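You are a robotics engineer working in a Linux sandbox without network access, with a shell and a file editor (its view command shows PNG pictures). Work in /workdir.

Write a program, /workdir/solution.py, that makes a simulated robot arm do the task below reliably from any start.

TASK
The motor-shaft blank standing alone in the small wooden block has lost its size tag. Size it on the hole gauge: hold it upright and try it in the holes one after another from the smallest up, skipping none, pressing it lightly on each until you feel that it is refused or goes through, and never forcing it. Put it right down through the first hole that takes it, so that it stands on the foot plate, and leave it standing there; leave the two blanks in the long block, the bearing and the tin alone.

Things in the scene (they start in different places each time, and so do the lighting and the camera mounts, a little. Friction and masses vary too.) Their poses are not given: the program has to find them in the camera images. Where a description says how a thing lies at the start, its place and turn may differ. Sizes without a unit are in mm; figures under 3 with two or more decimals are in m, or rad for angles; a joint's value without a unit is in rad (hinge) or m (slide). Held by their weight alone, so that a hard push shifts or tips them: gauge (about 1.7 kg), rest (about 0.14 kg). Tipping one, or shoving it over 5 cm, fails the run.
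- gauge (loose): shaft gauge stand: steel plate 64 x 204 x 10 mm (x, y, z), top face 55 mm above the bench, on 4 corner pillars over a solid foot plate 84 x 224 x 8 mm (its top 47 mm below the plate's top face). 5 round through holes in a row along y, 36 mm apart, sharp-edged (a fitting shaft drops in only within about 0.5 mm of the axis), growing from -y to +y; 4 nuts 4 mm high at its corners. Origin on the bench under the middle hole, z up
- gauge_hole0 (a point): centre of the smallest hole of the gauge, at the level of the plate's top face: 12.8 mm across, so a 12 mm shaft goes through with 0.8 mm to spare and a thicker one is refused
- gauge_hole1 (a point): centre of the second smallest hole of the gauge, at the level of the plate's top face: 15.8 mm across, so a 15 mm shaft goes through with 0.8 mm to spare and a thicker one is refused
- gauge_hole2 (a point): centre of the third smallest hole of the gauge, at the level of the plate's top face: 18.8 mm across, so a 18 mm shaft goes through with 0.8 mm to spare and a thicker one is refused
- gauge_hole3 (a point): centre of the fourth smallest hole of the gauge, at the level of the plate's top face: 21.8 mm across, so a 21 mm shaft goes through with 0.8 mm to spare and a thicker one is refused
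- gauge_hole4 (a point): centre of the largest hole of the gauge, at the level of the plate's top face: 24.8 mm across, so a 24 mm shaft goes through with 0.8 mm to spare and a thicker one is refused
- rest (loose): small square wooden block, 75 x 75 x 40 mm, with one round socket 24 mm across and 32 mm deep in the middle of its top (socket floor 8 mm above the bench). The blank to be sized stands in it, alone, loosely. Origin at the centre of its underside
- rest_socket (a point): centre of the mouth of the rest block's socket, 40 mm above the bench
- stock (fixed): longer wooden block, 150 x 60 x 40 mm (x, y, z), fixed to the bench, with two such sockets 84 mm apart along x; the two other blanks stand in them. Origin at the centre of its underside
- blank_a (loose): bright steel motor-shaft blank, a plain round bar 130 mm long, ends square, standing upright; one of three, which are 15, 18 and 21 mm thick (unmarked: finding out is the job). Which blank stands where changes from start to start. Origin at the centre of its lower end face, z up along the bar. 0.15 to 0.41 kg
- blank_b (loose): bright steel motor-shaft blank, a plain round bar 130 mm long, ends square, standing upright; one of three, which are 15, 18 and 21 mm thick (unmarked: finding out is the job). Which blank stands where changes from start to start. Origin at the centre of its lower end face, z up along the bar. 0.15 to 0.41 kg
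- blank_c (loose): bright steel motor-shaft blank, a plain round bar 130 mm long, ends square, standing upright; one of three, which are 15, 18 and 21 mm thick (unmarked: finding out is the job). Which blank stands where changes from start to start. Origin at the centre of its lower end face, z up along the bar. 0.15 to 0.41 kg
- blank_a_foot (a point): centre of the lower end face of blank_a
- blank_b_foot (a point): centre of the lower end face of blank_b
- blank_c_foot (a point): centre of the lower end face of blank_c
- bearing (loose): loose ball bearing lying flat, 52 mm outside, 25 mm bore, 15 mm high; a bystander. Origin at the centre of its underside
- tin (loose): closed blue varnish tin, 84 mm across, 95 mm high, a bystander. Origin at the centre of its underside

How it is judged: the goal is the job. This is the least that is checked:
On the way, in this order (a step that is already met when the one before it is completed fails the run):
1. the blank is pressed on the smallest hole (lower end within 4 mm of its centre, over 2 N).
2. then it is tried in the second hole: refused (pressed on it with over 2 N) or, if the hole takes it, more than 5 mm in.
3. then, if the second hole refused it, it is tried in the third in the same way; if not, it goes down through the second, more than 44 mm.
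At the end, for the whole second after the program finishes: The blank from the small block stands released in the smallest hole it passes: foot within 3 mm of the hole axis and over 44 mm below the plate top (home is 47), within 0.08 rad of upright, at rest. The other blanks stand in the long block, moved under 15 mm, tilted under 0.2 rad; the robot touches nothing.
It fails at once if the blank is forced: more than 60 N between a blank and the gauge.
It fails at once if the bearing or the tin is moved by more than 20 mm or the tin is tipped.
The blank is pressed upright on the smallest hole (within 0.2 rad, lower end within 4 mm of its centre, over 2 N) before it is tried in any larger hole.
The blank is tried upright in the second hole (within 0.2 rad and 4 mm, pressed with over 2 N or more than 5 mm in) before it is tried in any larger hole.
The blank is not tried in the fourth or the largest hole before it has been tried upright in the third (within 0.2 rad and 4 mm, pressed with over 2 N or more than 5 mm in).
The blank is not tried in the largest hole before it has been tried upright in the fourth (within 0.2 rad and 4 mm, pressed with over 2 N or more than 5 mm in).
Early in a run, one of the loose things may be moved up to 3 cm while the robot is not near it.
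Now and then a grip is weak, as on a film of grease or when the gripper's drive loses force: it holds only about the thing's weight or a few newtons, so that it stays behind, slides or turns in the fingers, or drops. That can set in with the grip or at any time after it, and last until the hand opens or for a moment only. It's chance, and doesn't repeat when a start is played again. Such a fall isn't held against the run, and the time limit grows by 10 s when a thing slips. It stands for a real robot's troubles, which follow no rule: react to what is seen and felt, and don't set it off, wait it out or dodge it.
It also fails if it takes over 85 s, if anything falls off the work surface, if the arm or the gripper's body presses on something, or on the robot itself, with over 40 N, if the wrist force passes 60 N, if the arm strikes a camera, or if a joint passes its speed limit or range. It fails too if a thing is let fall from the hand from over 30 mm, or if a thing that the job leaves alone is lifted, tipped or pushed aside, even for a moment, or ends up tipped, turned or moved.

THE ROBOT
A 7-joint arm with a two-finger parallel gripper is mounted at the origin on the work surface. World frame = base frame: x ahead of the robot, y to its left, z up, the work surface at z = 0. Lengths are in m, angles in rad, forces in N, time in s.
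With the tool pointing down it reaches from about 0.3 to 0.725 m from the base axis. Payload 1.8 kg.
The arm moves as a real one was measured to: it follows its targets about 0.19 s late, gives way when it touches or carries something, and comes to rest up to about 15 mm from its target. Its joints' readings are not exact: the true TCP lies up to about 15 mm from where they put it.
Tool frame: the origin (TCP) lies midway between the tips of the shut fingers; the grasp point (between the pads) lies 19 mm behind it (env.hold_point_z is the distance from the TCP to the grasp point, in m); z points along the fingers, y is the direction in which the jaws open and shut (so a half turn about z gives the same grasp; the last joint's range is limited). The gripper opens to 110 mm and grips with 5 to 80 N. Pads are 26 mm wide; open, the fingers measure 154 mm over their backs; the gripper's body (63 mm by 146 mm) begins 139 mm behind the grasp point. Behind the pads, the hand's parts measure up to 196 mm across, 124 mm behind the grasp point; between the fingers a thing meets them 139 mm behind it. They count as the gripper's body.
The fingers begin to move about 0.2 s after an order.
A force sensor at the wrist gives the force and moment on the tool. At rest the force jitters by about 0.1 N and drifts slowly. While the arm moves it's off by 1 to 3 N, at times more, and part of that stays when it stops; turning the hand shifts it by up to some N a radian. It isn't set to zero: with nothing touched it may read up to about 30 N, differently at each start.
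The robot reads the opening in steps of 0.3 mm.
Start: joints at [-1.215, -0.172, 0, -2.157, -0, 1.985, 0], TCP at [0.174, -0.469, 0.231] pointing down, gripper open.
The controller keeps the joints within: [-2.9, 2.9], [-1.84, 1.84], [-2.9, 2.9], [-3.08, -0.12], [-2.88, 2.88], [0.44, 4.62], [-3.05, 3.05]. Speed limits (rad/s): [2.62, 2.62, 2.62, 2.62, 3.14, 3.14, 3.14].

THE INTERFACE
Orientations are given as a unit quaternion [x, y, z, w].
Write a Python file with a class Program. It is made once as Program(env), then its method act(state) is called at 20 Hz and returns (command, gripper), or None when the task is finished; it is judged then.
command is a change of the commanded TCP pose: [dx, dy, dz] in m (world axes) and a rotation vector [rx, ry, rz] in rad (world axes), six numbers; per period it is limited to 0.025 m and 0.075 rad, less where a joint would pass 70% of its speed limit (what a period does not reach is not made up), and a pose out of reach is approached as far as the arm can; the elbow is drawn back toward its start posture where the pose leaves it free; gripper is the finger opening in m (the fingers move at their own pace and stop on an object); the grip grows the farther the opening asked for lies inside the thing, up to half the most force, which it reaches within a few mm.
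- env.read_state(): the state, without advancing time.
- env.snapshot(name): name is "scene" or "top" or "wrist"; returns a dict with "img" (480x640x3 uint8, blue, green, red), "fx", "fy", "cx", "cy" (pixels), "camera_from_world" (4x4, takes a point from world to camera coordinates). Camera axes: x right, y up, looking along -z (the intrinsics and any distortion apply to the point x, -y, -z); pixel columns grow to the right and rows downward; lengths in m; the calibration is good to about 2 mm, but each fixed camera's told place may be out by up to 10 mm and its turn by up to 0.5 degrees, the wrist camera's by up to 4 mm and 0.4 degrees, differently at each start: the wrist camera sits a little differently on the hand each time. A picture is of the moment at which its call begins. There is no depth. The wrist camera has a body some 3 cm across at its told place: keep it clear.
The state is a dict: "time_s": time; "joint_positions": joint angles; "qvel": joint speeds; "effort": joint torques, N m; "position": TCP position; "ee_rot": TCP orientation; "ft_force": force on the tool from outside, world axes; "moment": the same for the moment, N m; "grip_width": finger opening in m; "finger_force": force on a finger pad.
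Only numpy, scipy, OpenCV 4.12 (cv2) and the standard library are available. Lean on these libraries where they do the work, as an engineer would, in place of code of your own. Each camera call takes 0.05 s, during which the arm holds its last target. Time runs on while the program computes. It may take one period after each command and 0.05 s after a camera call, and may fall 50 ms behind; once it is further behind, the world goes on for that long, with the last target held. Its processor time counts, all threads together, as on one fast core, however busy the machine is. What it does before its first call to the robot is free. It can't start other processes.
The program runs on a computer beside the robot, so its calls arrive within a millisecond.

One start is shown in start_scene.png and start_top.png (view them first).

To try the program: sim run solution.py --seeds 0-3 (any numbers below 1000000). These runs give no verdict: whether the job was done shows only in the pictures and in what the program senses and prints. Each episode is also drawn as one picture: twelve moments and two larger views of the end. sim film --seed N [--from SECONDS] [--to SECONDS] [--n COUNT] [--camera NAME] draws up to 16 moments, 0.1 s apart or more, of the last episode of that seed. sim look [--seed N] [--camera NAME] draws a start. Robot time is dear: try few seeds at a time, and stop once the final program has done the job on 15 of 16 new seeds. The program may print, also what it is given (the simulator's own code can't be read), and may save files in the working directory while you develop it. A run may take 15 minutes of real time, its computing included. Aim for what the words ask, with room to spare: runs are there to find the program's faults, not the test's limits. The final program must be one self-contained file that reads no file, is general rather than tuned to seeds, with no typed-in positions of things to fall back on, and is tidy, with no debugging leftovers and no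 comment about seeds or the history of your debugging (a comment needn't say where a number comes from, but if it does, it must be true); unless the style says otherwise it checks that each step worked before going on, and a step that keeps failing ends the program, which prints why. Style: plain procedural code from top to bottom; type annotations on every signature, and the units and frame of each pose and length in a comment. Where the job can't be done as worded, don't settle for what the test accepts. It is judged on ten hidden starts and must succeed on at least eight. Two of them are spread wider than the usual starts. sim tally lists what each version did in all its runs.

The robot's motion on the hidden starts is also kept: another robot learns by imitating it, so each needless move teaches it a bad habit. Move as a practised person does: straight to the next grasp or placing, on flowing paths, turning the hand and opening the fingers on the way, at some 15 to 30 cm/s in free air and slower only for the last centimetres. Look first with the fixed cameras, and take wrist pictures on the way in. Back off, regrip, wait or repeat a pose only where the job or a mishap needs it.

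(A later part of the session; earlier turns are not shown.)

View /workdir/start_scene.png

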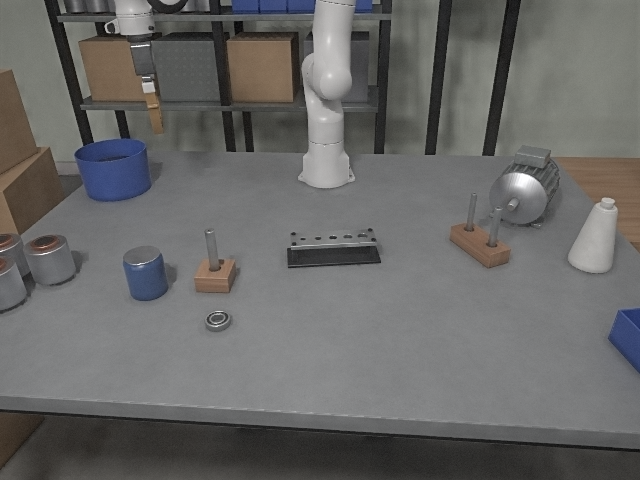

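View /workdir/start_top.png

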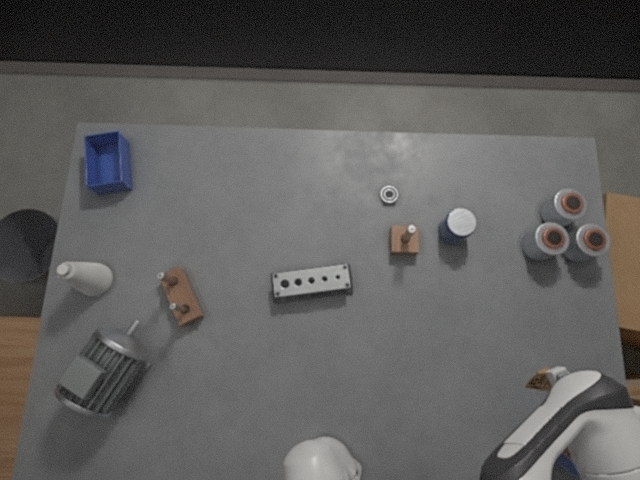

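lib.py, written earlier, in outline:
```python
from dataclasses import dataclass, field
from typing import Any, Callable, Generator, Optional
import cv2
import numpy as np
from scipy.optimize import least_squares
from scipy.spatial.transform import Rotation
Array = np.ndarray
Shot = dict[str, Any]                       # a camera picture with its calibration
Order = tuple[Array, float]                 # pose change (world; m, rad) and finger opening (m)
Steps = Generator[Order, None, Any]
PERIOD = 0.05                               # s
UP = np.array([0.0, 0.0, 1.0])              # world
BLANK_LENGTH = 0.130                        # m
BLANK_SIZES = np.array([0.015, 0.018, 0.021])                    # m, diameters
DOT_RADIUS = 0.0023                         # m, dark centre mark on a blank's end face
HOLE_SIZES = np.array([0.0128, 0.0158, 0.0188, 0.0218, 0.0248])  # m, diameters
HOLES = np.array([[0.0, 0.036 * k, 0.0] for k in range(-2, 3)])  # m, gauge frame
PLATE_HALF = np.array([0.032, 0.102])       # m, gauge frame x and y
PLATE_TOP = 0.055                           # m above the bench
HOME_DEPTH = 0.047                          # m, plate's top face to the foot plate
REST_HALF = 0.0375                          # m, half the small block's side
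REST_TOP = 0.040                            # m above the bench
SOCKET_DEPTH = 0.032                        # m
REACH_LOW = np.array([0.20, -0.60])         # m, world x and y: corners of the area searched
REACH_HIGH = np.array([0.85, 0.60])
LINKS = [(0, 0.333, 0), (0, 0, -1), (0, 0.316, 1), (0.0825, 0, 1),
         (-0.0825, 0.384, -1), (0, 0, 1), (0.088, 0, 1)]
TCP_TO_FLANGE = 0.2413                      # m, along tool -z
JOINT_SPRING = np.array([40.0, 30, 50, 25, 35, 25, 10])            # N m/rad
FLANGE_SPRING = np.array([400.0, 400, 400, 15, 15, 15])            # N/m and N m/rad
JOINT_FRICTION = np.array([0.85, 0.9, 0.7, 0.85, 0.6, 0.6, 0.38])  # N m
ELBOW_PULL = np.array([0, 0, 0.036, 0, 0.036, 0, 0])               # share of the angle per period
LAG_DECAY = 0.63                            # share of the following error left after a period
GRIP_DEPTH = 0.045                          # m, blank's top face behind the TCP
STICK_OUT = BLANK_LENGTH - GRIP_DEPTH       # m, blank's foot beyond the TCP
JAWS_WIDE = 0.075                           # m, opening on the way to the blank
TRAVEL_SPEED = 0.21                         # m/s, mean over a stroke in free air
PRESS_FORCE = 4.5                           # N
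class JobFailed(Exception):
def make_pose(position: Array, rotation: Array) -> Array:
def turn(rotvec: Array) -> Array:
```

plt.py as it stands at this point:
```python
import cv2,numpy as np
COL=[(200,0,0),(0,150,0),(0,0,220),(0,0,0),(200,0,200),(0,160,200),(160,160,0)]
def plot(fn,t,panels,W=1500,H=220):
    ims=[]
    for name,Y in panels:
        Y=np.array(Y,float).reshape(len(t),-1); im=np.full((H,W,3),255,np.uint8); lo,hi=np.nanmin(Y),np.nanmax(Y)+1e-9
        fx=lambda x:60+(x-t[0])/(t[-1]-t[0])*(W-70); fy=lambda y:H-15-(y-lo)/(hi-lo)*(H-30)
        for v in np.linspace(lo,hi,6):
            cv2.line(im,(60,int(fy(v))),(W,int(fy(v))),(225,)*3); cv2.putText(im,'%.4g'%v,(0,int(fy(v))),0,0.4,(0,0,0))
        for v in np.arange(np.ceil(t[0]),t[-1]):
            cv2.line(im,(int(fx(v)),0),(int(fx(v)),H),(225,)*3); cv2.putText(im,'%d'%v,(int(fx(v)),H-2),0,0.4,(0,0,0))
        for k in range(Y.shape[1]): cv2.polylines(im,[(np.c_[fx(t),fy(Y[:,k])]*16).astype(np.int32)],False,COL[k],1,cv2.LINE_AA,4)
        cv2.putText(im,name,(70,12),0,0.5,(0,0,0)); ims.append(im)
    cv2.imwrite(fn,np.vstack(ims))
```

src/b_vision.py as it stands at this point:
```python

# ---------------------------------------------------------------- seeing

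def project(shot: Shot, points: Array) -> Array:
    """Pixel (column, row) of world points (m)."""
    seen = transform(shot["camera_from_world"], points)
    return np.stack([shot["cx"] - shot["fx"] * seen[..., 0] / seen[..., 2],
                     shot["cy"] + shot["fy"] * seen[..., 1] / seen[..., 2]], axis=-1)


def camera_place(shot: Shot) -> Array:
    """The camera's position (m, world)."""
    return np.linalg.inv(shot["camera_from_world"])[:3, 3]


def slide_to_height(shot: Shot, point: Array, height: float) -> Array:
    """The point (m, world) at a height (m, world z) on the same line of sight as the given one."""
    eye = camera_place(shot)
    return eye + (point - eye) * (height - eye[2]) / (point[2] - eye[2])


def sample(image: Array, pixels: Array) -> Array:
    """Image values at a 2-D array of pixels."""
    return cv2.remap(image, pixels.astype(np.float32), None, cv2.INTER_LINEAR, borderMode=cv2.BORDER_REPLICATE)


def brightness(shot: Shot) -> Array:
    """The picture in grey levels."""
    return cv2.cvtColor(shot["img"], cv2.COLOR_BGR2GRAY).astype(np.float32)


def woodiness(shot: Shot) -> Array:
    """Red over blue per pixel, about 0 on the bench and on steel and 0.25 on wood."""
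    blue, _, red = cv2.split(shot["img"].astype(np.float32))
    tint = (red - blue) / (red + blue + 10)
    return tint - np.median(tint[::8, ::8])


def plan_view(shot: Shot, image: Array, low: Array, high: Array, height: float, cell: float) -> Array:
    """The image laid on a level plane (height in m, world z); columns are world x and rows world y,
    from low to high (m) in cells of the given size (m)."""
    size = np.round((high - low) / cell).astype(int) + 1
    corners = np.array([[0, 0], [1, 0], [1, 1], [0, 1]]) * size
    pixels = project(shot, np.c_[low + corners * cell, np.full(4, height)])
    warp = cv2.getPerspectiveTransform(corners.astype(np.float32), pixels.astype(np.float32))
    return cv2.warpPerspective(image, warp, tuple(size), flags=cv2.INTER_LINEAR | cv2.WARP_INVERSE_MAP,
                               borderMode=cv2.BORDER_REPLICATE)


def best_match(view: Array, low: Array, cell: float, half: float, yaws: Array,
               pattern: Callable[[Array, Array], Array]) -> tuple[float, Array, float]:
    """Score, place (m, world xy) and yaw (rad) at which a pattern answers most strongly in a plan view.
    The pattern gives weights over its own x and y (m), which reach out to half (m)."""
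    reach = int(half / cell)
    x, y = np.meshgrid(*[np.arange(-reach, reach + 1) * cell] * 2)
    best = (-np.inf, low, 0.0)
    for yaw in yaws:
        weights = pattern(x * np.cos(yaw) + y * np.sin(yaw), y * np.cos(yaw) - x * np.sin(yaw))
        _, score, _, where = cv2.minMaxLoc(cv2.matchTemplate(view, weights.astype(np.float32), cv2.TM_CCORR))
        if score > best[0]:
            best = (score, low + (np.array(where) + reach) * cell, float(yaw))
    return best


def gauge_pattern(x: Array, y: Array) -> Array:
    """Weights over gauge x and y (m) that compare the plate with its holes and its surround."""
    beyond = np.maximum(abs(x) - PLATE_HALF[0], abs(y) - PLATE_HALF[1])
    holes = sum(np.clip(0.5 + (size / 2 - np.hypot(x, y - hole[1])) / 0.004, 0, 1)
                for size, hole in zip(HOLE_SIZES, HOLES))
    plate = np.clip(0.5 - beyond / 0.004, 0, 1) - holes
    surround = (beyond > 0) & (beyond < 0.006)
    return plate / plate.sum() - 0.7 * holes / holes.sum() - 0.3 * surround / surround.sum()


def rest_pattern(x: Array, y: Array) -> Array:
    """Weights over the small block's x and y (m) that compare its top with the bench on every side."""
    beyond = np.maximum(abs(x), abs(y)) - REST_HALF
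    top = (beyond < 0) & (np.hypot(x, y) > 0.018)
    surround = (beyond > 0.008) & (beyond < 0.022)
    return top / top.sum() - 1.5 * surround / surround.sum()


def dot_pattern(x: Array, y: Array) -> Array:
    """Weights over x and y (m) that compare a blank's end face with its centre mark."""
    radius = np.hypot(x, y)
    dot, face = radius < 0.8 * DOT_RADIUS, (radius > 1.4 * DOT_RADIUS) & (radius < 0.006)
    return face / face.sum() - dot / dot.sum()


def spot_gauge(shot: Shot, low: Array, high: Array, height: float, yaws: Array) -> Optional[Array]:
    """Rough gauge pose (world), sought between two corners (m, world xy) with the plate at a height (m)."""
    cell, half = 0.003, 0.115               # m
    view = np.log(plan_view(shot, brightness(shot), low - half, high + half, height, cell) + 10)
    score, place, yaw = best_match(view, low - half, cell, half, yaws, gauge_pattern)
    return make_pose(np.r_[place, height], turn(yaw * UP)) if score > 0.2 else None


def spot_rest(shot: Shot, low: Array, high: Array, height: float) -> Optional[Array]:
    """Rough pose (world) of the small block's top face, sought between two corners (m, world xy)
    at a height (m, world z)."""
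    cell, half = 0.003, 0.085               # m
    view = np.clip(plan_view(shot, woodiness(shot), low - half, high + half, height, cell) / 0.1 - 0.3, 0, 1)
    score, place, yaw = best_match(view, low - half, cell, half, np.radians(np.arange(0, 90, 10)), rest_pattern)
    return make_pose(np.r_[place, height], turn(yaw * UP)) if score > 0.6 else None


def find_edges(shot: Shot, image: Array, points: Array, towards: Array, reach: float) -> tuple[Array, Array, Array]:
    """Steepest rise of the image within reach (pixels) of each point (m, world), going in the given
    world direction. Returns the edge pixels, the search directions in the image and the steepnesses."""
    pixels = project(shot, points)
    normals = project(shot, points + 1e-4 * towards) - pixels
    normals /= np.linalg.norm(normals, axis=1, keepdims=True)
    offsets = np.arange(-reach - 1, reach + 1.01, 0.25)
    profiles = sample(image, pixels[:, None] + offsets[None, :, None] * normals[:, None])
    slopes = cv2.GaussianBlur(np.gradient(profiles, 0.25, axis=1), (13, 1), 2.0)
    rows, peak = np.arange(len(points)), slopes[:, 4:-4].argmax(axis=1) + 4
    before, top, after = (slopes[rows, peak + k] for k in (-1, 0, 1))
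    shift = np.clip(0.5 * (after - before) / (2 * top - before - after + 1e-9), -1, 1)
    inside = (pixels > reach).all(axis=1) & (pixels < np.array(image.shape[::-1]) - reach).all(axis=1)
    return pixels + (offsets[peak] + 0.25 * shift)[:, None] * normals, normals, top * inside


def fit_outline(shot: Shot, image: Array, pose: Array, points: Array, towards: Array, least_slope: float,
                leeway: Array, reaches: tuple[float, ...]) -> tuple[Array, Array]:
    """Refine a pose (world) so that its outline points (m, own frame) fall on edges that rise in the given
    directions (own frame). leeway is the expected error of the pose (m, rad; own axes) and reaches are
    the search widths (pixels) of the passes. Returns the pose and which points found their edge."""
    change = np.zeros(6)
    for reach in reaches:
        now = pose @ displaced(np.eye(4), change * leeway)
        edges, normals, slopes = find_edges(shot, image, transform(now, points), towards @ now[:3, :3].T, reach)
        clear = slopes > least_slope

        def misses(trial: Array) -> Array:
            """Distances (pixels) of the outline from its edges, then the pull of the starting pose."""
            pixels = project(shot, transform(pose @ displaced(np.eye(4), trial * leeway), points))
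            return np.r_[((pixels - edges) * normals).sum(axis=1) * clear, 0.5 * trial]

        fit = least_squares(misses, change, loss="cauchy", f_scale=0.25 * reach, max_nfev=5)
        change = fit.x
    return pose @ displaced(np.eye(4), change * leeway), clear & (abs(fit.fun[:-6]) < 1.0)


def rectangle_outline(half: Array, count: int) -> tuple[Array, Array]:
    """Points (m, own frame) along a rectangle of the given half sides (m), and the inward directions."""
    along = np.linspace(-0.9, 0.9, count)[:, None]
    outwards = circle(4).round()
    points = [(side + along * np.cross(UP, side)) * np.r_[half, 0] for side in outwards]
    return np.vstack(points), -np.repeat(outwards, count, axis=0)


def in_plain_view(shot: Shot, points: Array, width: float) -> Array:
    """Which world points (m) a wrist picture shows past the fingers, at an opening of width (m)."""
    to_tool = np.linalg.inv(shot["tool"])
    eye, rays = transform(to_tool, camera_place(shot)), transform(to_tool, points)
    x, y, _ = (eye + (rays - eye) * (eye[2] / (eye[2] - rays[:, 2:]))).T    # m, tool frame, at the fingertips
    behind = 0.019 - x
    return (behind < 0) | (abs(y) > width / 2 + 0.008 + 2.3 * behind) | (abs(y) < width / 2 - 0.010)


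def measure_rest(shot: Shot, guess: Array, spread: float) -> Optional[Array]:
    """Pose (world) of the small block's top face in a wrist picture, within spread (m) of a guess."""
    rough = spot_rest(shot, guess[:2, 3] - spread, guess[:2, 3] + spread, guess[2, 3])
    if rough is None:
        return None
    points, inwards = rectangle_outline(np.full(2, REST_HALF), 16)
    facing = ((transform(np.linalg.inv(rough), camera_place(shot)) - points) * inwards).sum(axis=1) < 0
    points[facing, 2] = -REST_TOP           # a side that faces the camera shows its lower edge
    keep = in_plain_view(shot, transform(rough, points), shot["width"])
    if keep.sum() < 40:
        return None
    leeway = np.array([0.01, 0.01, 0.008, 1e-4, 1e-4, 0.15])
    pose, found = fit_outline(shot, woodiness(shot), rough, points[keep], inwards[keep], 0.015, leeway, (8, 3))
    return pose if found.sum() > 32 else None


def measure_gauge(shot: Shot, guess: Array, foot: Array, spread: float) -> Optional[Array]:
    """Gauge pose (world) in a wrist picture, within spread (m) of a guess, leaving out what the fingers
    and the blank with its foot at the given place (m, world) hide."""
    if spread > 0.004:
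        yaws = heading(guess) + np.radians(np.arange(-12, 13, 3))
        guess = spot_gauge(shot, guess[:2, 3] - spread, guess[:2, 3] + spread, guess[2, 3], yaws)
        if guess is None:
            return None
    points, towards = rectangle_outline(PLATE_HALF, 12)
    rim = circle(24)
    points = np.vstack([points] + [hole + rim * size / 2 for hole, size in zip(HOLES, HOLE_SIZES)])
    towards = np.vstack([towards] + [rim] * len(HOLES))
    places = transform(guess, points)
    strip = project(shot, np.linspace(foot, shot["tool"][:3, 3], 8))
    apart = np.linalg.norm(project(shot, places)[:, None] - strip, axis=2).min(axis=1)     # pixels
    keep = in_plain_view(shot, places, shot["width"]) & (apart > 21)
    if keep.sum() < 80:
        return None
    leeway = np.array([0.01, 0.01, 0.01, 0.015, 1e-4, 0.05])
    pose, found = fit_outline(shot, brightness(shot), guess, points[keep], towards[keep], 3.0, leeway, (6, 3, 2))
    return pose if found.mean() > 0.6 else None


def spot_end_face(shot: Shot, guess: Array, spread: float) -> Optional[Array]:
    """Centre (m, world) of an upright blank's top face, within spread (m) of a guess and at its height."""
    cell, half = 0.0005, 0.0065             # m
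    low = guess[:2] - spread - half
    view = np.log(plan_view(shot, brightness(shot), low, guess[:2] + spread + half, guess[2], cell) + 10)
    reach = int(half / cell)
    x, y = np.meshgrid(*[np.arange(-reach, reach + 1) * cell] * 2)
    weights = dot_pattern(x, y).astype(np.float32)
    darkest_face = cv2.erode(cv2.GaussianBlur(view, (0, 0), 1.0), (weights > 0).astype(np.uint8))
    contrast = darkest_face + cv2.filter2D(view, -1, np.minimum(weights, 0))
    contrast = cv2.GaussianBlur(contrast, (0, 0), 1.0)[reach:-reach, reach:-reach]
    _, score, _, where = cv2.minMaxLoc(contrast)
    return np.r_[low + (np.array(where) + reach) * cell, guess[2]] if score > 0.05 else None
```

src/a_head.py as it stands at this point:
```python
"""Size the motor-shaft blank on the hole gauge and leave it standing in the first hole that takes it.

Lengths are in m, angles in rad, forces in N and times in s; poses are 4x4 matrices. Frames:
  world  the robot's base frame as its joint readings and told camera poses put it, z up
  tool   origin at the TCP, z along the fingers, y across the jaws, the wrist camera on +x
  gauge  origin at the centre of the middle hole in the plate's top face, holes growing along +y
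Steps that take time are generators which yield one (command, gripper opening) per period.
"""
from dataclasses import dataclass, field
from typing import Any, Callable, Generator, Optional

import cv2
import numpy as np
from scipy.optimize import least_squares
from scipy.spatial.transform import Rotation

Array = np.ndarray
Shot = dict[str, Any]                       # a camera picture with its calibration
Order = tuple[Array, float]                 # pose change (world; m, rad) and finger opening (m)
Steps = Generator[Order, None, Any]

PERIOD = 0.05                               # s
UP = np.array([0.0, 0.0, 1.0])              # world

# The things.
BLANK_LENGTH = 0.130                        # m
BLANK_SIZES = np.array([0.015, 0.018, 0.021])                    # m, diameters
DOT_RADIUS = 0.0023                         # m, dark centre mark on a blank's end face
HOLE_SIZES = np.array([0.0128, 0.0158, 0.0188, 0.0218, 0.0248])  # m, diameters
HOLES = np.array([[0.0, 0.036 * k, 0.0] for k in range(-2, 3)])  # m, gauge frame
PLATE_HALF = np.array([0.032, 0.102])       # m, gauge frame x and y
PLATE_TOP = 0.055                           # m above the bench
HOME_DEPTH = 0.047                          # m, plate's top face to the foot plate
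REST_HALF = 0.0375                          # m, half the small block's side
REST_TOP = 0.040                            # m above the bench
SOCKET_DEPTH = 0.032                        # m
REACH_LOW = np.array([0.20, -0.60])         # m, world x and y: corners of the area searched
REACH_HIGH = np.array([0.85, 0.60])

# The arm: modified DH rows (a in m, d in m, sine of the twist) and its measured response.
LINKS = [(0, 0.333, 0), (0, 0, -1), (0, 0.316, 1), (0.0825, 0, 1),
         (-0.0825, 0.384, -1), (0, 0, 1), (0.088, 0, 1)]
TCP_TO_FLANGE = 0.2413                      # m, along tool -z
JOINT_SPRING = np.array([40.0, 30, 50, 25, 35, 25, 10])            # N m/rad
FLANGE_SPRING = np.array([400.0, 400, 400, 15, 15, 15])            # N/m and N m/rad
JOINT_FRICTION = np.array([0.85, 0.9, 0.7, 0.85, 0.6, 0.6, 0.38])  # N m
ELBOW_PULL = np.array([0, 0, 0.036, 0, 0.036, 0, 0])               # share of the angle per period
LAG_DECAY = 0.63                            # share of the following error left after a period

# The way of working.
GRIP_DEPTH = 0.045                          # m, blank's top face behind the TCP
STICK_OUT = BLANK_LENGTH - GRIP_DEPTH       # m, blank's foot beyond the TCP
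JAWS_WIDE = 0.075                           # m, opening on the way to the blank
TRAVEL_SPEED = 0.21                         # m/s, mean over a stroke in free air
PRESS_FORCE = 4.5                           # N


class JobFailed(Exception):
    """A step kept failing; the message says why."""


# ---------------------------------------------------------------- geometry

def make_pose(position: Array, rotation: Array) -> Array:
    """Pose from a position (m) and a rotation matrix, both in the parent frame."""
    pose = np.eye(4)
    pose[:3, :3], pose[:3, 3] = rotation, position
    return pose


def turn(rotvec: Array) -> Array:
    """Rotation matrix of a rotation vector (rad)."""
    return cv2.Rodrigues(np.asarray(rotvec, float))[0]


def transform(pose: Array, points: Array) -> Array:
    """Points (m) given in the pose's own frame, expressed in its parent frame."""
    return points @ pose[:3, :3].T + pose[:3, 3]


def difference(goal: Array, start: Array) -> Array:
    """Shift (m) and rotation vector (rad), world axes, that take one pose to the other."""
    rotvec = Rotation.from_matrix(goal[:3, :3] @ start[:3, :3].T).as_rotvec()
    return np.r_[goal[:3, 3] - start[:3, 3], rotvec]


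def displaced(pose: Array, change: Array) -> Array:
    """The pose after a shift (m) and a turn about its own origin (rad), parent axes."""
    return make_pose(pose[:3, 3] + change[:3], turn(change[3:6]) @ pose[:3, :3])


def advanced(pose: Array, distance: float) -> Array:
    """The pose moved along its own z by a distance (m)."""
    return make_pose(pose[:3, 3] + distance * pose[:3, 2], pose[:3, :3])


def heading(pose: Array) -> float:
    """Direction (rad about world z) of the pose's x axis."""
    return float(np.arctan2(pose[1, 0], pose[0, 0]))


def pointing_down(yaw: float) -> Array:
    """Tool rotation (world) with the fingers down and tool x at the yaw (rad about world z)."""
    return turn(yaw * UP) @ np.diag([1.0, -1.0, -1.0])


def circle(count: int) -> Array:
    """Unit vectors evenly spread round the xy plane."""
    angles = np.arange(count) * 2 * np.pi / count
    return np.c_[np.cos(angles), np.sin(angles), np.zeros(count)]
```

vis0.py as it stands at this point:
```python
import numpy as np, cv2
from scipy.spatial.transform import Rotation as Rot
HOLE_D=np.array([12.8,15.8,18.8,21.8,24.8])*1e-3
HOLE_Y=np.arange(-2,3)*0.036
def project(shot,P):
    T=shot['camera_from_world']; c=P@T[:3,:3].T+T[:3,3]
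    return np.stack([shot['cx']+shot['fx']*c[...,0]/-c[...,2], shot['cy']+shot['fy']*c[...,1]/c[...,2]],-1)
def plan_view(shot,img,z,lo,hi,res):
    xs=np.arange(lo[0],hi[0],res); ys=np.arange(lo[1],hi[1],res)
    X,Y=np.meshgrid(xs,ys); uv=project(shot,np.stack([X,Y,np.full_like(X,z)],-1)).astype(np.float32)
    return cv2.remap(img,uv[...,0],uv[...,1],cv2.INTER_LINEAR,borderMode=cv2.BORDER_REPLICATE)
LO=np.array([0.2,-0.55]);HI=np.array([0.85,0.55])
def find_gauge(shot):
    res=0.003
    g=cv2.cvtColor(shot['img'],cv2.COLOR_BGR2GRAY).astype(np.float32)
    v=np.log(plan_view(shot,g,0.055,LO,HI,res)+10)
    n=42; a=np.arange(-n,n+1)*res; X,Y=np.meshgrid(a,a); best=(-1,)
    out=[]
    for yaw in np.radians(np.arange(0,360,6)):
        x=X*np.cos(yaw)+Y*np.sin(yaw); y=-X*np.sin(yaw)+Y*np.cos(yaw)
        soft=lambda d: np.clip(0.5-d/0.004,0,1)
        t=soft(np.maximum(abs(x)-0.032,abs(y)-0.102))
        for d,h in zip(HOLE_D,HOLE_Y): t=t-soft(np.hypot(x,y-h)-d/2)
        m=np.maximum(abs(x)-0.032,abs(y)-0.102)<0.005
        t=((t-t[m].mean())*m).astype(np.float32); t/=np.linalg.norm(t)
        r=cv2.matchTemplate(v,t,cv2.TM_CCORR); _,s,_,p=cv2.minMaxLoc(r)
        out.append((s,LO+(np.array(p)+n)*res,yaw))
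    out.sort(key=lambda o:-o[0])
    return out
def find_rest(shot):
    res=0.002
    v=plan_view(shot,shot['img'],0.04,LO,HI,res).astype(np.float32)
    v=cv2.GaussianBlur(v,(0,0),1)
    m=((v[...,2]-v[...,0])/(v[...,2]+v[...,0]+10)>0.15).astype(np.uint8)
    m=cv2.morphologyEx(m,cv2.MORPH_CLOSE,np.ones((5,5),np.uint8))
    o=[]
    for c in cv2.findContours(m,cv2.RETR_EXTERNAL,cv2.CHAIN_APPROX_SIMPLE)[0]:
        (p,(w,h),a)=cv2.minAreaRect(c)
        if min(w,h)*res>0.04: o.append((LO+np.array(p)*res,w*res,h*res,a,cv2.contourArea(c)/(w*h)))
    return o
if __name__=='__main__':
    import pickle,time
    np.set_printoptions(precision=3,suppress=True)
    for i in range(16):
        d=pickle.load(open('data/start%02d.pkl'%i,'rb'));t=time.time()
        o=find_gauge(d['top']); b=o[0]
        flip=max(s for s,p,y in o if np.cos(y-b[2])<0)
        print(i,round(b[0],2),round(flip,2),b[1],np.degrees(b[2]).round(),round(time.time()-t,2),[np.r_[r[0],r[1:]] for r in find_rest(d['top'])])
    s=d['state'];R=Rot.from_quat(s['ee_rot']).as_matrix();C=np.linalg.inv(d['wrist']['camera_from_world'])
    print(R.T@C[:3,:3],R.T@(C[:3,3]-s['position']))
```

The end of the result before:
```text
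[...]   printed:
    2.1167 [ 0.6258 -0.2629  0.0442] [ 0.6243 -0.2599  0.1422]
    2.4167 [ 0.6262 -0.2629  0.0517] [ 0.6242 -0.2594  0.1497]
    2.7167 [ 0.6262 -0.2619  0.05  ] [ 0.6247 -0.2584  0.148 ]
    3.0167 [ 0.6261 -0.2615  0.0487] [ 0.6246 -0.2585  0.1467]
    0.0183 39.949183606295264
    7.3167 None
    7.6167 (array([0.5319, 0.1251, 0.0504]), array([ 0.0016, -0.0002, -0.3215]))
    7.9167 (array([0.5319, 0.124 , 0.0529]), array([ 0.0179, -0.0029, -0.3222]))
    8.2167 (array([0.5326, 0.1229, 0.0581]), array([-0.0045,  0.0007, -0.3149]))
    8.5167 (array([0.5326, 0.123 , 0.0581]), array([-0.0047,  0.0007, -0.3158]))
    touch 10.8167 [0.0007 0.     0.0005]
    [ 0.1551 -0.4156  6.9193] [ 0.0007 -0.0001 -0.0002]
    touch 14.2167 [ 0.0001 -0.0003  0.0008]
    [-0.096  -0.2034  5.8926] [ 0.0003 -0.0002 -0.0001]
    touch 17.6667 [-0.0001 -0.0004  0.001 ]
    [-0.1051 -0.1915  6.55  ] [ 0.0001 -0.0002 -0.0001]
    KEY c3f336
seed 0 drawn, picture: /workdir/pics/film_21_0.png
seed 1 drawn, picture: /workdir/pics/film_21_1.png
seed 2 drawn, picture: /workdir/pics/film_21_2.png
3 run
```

```bash
cd /workdir; cat > show.py <<'E'
import pickle,sys,cv2,numpy as np
from lib import *
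from plt import plot
def load(k): return pickle.load(open('data/r_%s.pkl'%k,'rb'))
def curves(k,t0=0,t1=99):
    log=[l for l in load(k)[0] if t0<=l[0]['time_s']<=t1];t=np.array([l[0]['time_s'] for l in log])
    H=[advanced(tool_pose(l[0]),STICK_OUT) for l in log];E=np.array([difference(h,l[1]) for h,l in zip(H,log)]);P=np.array([h[:3,3] for h in H])
    F=np.array([l[0]['ft_force'] for l in log]);M=np.array([l[0]['moment'] for l in log])
    plot('pics/p.png',t,[('err',E[:,:3].clip(-.004,.004)*1e3),('rot',E[:,3:].clip(-.02,.02)*1e3),('z',P[:,2]*1e3),('speed',np.linalg.norm(np.gradient(P,t,axis=0),axis=1)),('F',F-F[0]),('M',M-M[0]),('w,ff',[[l[0]['grip_width']*1e3,l[0]['finger_force']] for l in log])],H=190)
E
python3 - <<'E'
from show import *
rows=[]
for k in('6ff141','fd685e','c3f336'):
    log,sh=load(k)
    rows.append(np.hstack([cv2.resize(sh[i]['img'][190:350,270:370],None,fx=3,fy=3,interpolation=cv2.INTER_CUBIC) for i in(6,8,11,12,13,17)]))
cv2.imwrite('pics/w.png',np.vstack(rows)); curves('fd685e')
E
```

View /workdir/pics/w.png

View /workdir/pics/p.png

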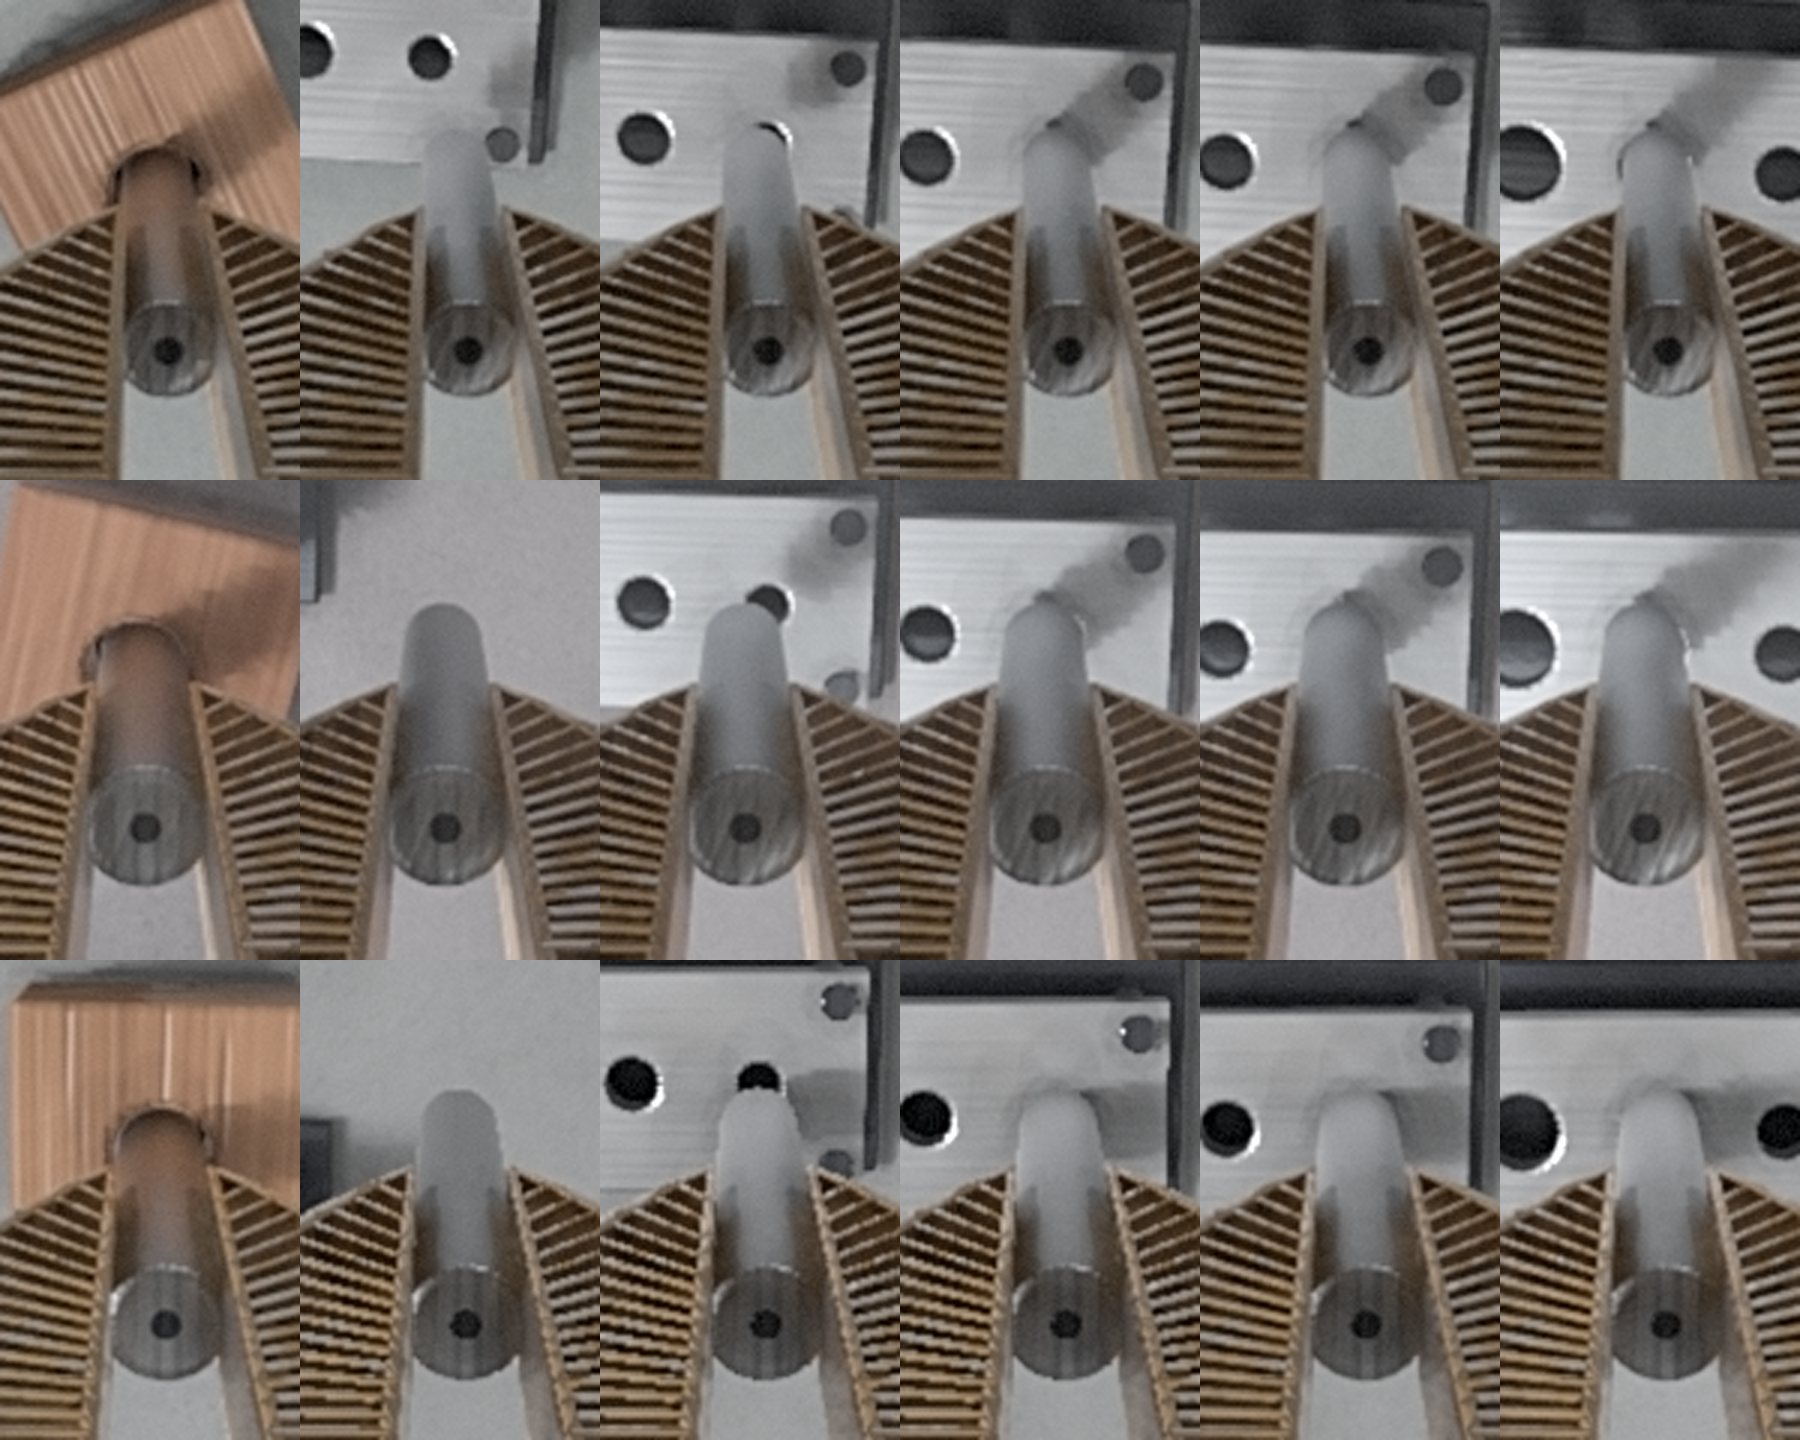

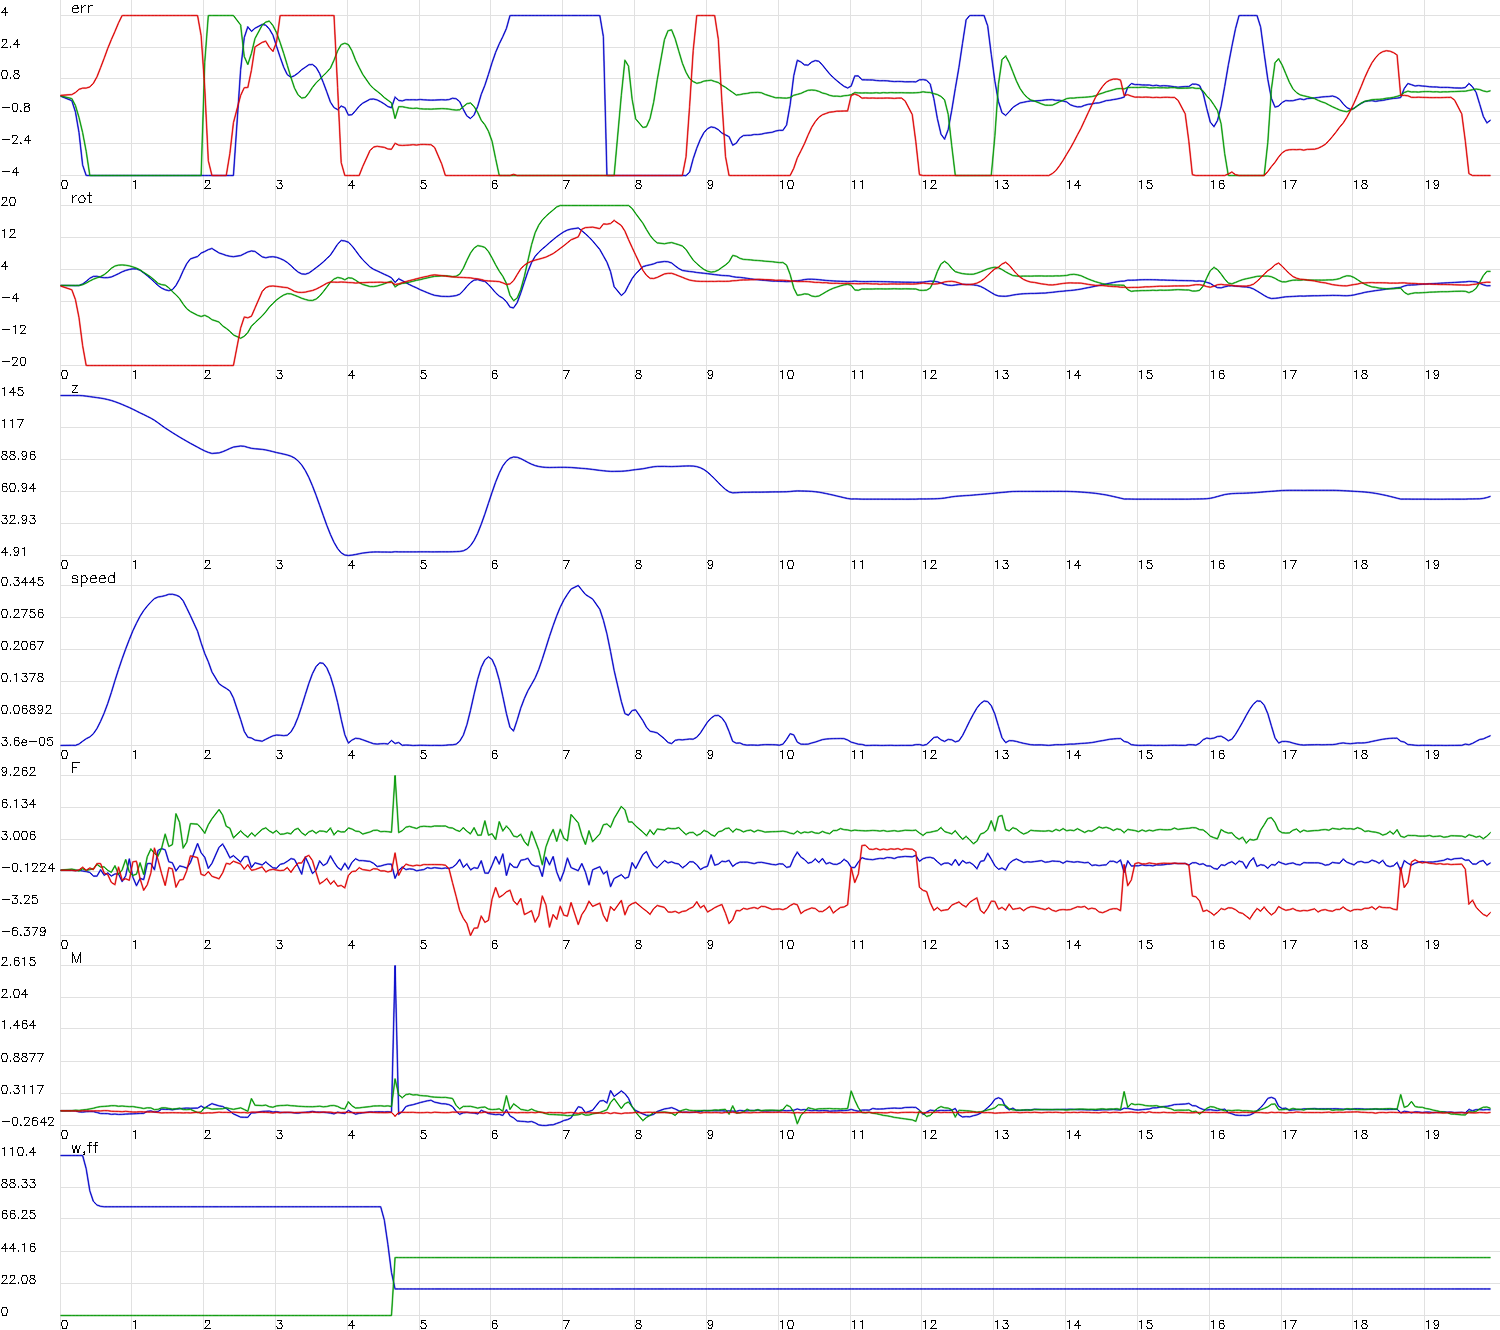

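```bash
cd /workdir; python3 - <<'E'
s=open('src/b_vision.py').read()
a=s.index('def dot_pattern');b=s.index('def spot_gauge');s=s[:a]+s[b:]
a=s.index('def slide_to_height');b=s.index('def sample')
s=s[:a]+'''def back_project(shot: Shot, pixel: Array, height: float) -> Array:
    """The point (m, world) at a height (m, world z) that is seen at a pixel."""
    camera = np.linalg.inv(shot["camera_from_world"])
    sight = camera[:3, :3] @ [(pixel[0] - shot["cx"]) / shot["fx"], (shot["cy"] - pixel[1]) / shot["fy"], -1]
    return camera[:3, 3] + sight * (height - camera[2, 3]) / sight[2]


def in_tool_frame(shot: Shot) -> Shot:
    """The wrist picture calibrated so that the tool frame takes the place of the world."""
    return {**shot, "camera_from_world": shot["camera_from_world"] @ shot["tool"]}


'''+s[b:]
a=s.index('def spot_end_face')
s=s[:a]+'''def peak_of(scores: Array) -> tuple[float, Array]:
    """The highest score and its (column, row), to a fraction of a cell."""
    _, score, _, (column, row) = cv2.minMaxLoc(scores)
    near = np.pad(scores, 1, mode="edge")[row:row + 3, column:column + 3]
    before, after = np.array([near[1, 0], near[0, 1]]), np.array([near[1, 2], near[2, 1]])
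    return score, np.array([column, row]) + 0.5 * (after - before) / (2 * score - before - after + 1e-9)


def spot_dot(shot: Shot, guess: Array, spread: Array) -> Optional[Array]:
    """Pixel of the centre mark on a blank's top face, within spread (m along image columns and rows)
    of a guess (m, world)."""
    cell, reach = 0.0005, 12                # m on the face; cells that the face's pattern spans each way
    step = cell * shot["fx"] / -transform(shot["camera_from_world"], guess)[2]       # pixels per cell
    counts = (spread / cell).astype(int) + reach
    grid = np.dstack(np.meshgrid(*[np.arange(-count, count + 1) for count in counts]))
    view = np.log(sample(brightness(shot), project(shot, guess) + grid * step) + 10)
    radius = np.hypot(*np.meshgrid(*[np.arange(-reach, reach + 1) * cell] * 2))
    face = ((radius > 1.5 * DOT_RADIUS) & (radius < 0.0055)).astype(np.uint8)
    dot = (radius < 0.8 * DOT_RADIUS).astype(np.float32)
    contrast = cv2.erode(cv2.GaussianBlur(view, (0, 0), 1.5), face) - cv2.filter2D(view, -1, dot / dot.sum())
    score, where = peak_of(cv2.GaussianBlur(contrast, (0, 0), 1.0)[reach:-reach, reach:-reach])
    return project(shot, guess) + (where + reach - counts) * step if score > 0.08 else None


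def mount_error(shot: Shot) -> Array:
    """How far (m, tool frame) the wrist camera's told place puts the fingertips from where they are."""
    fingers, errors = woodiness(shot) > 0.1, []
    for side in (-1, 1):
        tip = np.array([FINGERTIP[0], side * (shot["width"] / 2 + FINGERTIP[1]), 0.0])   # m, tool frame
        left, top = project(in_tool_frame(shot), tip).astype(int) - 20
        window = cv2.morphologyEx(fingers[top:top + 41, left:left + 41].astype(np.uint8),
                                  cv2.MORPH_OPEN, np.ones((2, 2), np.uint8))
        rows, columns = np.nonzero(window)
        if len(rows) == 0 or rows.min() == 0:
            return np.zeros(3)
        point = rows <= rows.min() + 1
        pixel = np.array([left + columns[point].mean(), top + rows[point].mean()])
        errors.append(back_project(in_tool_frame(shot), pixel, 0.0) - tip)
    return np.mean(errors, axis=0)


def edge_tensor(shot: Shot) -> Array:
    """Edge direction per pixel (xx, xy, yy), weighted so that faint and strong edges count much alike."""
    image = cv2.GaussianBlur(shot["img"].astype(np.float32), (0, 0), 0.6)
    across, down = (cv2.Sobel(image, -1, dx, 1 - dx, scale=1 / 8) for dx in (1, 0))
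    mean = np.full((1, 3), 1 / 3)
    tensor = cv2.merge([cv2.transform(a * b, mean) for a, b in ((across, across), (across, down), (down, down))])
    strength = np.sqrt(tensor[..., 0] + tensor[..., 2]) + 1e-3
    return tensor / (strength * (strength + 10))[..., None]


def spot_foot(view: Shot, edges: Array, top: Array, foot: Array, size: float, spread: Array) -> Array:
    """Pixel of the centre of a held blank's foot, within spread (pixels) of where it is expected.
    view is calibrated in the tool frame, as are top and foot (m); size is the diameter (m). The foot mirrors
    what lies under it, so edges is summed over pictures: it stands still in them and the background does not."""
    axis = (foot - top) / np.linalg.norm(foot - top)
    sideways = np.cross(axis, camera_place(view) - foot)
    sideways /= np.linalg.norm(sideways)
    angles = np.linspace(-np.pi / 2, np.pi / 2, 25)[:, None]
    rim = np.cos(angles) * np.cross(sideways, axis) + np.sin(angles) * sideways
    flank = foot - np.linspace(0.004, 0.036, 8)[:, None] * axis
    outline = np.vstack([flank[::-1] + rim[0] * size / 2, foot + rim * size / 2, flank + rim[-1] * size / 2])
    pixels = project(view, outline)
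    dx, dy = np.gradient(pixels, axis=0).T
    weights = np.c_[dy * dy - dx * dx, -4 * dx * dy, dx * dx - dy * dy] / (dx * dx + dy * dy)[:, None]
    grid = np.dstack(np.meshgrid(*[np.arange(-reach, reach + 0.1, 0.5) for reach in spread]))
    scores = sum(sample(edges, pixel + grid) @ weight for pixel, weight in zip(pixels, weights))
    return project(view, foot) + peak_of(scores)[1] * 0.5 - spread

'''
open('src/b_vision.py','w').write(s)
s=open('src/a_head.py').read()
s=s.replace("JOINT_SPRING =","FINGERTIP = np.array([0.013, 0.001])        # m, tool x of a fingertip's corner, and y beyond the pad\nJOINT_SPRING =",1)
open('src/a_head.py','w').write(s)
E
cat src/{a_head,b_vision,c_motion}.py > lib.py
python3 - <<'E'
from show import *
import time
np.set_printoptions(precision=2,suppress=True,linewidth=160)
E=[]
for i in range(16):
    d=pickle.load(open('data/start%02d.pkl'%i,'rb'));s=d['wrist'];s['tool']=tool_pose(d['state']);s['width']=d['state']['grip_width'];E.append(mount_error(s)*1e3)
print(np.array(E)[:,:2].T,np.mean(E,0))
ims=[]
for k,size,reach in(('6ff141',.015,.087),('fd685e',.018,.080),('c3f336',.018,.0855)):
    log,sh=load(k);print(k,mount_error(sh[1])*1e3,mount_error(sh[2])*1e3);tot=0
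    for i in range(6,18):
        v=in_tool_frame(sh[i]);t=time.process_time()
        p=spot_dot(v,np.array([0,0,reach-.13]),np.array([.008,.03]));top=back_project(v,p,reach-.13)
        e=edge_tensor(v);f0=np.r_[top[:2],reach]
        if i>6: tot=tot+e
        f=spot_foot(v,e,top,f0,size,np.array([5,6]));dt=time.process_time()-t
        ft=spot_foot(v,tot,top,f0,size,np.array([5,6])) if i>6 else f
        print(i,p,top*1e3,f,ft,back_project(v,ft,reach)*1e3,round(dt,3))
    m=(tot[...,0]+tot[...,2])[210:280,280:360];ims.append(cv2.resize(m/m.max()*255,None,fx=6,fy=6))
cv2.imwrite('pics/w.png',np.hstack(ims))
E
```

View /workdir/pics/w.png

```text
[[-5.47 -4.88 -4.51 -2.04 -0.8   0.98 -3.37 -2.69 -2.97 -2.11 -4.22 -0.61 -4.91 -2.67 -3.33 -2.38]
 [-1.05 -1.46 -2.44 -3.32  0.67 -0.55  0.92 -2.72  0.81 -2.37 -4.37 -2.02  2.27 -1.61 -2.58 -6.3 ]] [-2.87 -1.63  0.  ]
6ff141 [0. 0. 0.] [-3.87 -1.01  0.  ]
6 [325.73 306.69] [ -1.48  -1.17 -43.  ] [319.31 248.17] [319.31 248.17] [-3.27 -2.83 87.  ] 0.015
7 [325.71 306.57] [ -1.43  -1.17 -43.  ] [320.4  241.47] [320.4  241.47] [ 2.36 -1.92 87.  ] 0.009
8 [325.51 306.25] [ -1.27  -1.26 -43.  ] [321.92 240.86] [321.55 240.96] [ 2.78 -0.98 87.  ] 0.009
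9 [325.68 306.43] [ -1.36  -1.19 -43.  ] [321.8  241.37] [321.55 241.08] [ 2.67 -0.99 87.  ] 0.009
10 [325.62 306.33] [ -1.31  -1.22 -43.  ] [321.67 242.37] [321.7  241.64] [ 2.2  -0.86 87.  ] 0.01
11 [325.65 306.39] [ -1.34  -1.21 -43.  ] [321.55 241.85] [321.69 241.71] [ 2.16 -0.88 87.  ] 0.008
12 [325.52 306.28] [ -1.28  -1.27 -43.  ] [319.35 242.04] [320.29 241.65] [ 2.2  -2.03 87.  ] 0.01
13 [325.57 306.29] [ -1.29  -1.26 -43.  ] [319.42 241.89] [320.12 241.65] [ 2.18 -2.18 87.  ] 0.008
14 [325.58 306.36] [ -1.32  -1.25 -43.  ] [319.19 242.22] [319.95 241.8 ] [ 2.08 -2.32 87.  ] 0.009
15 [325.64 306.41] [ -1.34  -1.22 -43.  ] [319.19 242.15] [319.76 241.82] [ 2.06 -2.47 87.  ] 0.009
16 [325.53 306.33] [ -1.31  -1.27 -43.  ] [319.35 241.94] [319.76 241.82] [ 2.04 -2.46 87.  ] 0.01
17 [325.5 306.3] [ -1.3   -1.29 -43.  ] [317.67 243.  ] [319.77 241.87] [ 1.99 -2.45 87.  ] 0.008
fd685e [-3.64 -4.57  0.  ] [0. 0. 0.]
6 [317.91 305.63] [  1.88  -5.06 -50.  ] [314.13 248.07] [314.13 248.07] [-1.52 -7.05 80.  ] 0.008
7 [317.93 305.49] [  1.95  -5.05 -50.  ] [317.82 241.3 ] [317.82 241.3 ] [ 4.03 -4.11 80.  ] 0.009
8 [317.89 305.63] [  1.9   -5.09 -50.  ] [317.8  241.25] [317.83 241.26] [ 4.08 -4.12 80.  ] 0.008
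9 [317.83 305.57] [  1.92  -5.11 -50.  ] [317.98 241.63] [317.89 241.47] [ 3.9  -4.06 80.  ] 0.008
10 [317.99 305.51] [  1.95  -5.04 -50.  ] [317.49 241.08] [317.83 241.29] [ 4.05 -4.12 80.  ] 0.009
11 [317.98 305.5 ] [  1.95  -5.03 -50.  ] [317.42 241.32] [317.7 241.3] [ 4.03 -4.21 80.  ] 0.007
12 [317.89 305.48] [  1.95  -5.08 -50.  ] [315.31 242.49] [317.64 241.32] [ 4.   -4.26 80.  ] 0.008
13 [317.99 305.67] [  1.86  -5.03 -50.  ] [315.09 242.37] [317.62 241.24] [ 4.09 -4.26 80.  ] 0.007
14 [317.93 305.45] [  1.98  -5.04 -50.  ] [315.22 242.53] [317.52 241.25] [ 4.09 -4.34 80.  ] 0.009
15 [317.78 305.62] [  1.9   -5.12 -50.  ] [314.93 242.83] [317.47 241.2 ] [ 4.14 -4.39 80.  ] 0.008
16 [317.81 305.45] [  1.97  -5.12 -50.  ] [315.27 242.48] [317.4  241.22] [ 4.1  -4.46 80.  ] 0.009
17 [317.81 305.59] [  1.91  -5.1  -50.  ] [314.92 242.86] [317.39 241.19] [ 4.13 -4.44 80.  ] 0.009
c3f336 [-3.93 -0.9   0.  ] [-3.61 -0.88  0.  ]
6 [324.89 311.03] [ -3.15  -1.63 -44.5 ] [321.21 249.56] [321.21 249.56] [-4.12 -1.29 85.5 ] 0.009
7 [325.   311.16] [ -3.21  -1.58 -44.5 ] [322.58 243.04] [322.58 243.04] [ 1.36 -0.19 85.5 ] 0.008
8 [325.07 311.17] [ -3.23  -1.54 -44.5 ] [322.63 243.1 ] [322.6  243.07] [ 1.32 -0.17 85.5 ] 0.009
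9 [324.95 311.21] [ -3.24  -1.6  -44.5 ] [321.11 242.88] [322.59 243.19] [ 1.22 -0.18 85.5 ] 0.009
10 [324.84 310.93] [ -3.11  -1.67 -44.5 ] [320.37 243.78] [322.82 243.17] [ 1.23 -0.01 85.5 ] 0.01
11 [325.04 310.89] [ -3.08  -1.57 -44.5 ] [323.06 243.  ] [322.93 243.14] [ 1.27  0.07 85.5 ] 0.009
12 [325.1  311.02] [ -3.15  -1.53 -44.5 ] [319.93 246.41] [322.92 243.14] [ 1.26  0.09 85.5 ] 0.01
13 [324.98 311.06] [ -3.19  -1.6  -44.5 ] [319.94 246.52] [323.17 243.38] [ 1.03  0.28 85.5 ] 0.009
14 [325.17 310.9 ] [ -3.09  -1.48 -44.5 ] [323.98 244.65] [323.37 243.65] [ 0.82  0.46 85.5 ] 0.01
15 [325.06 311.05] [ -3.16  -1.54 -44.5 ] [324.12 245.29] [323.47 243.77] [ 0.73  0.54 85.5 ] 0.009
16 [325.14 311.04] [ -3.15  -1.51 -44.5 ] [323.98 244.3 ] [323.51 243.83] [ 0.69  0.56 85.5 ] 0.009
17 [325.22 311.23] [ -3.26  -1.47 -44.5 ] [324.08 245.18] [323.58 243.98] [ 0.56  0.63 85.5 ] 0.009
[ WARN:0@0.762] global loadsave.cpp:1063 imwrite_ Unsupported depth image for selected encoder is fallbacked to CV_8U.
```

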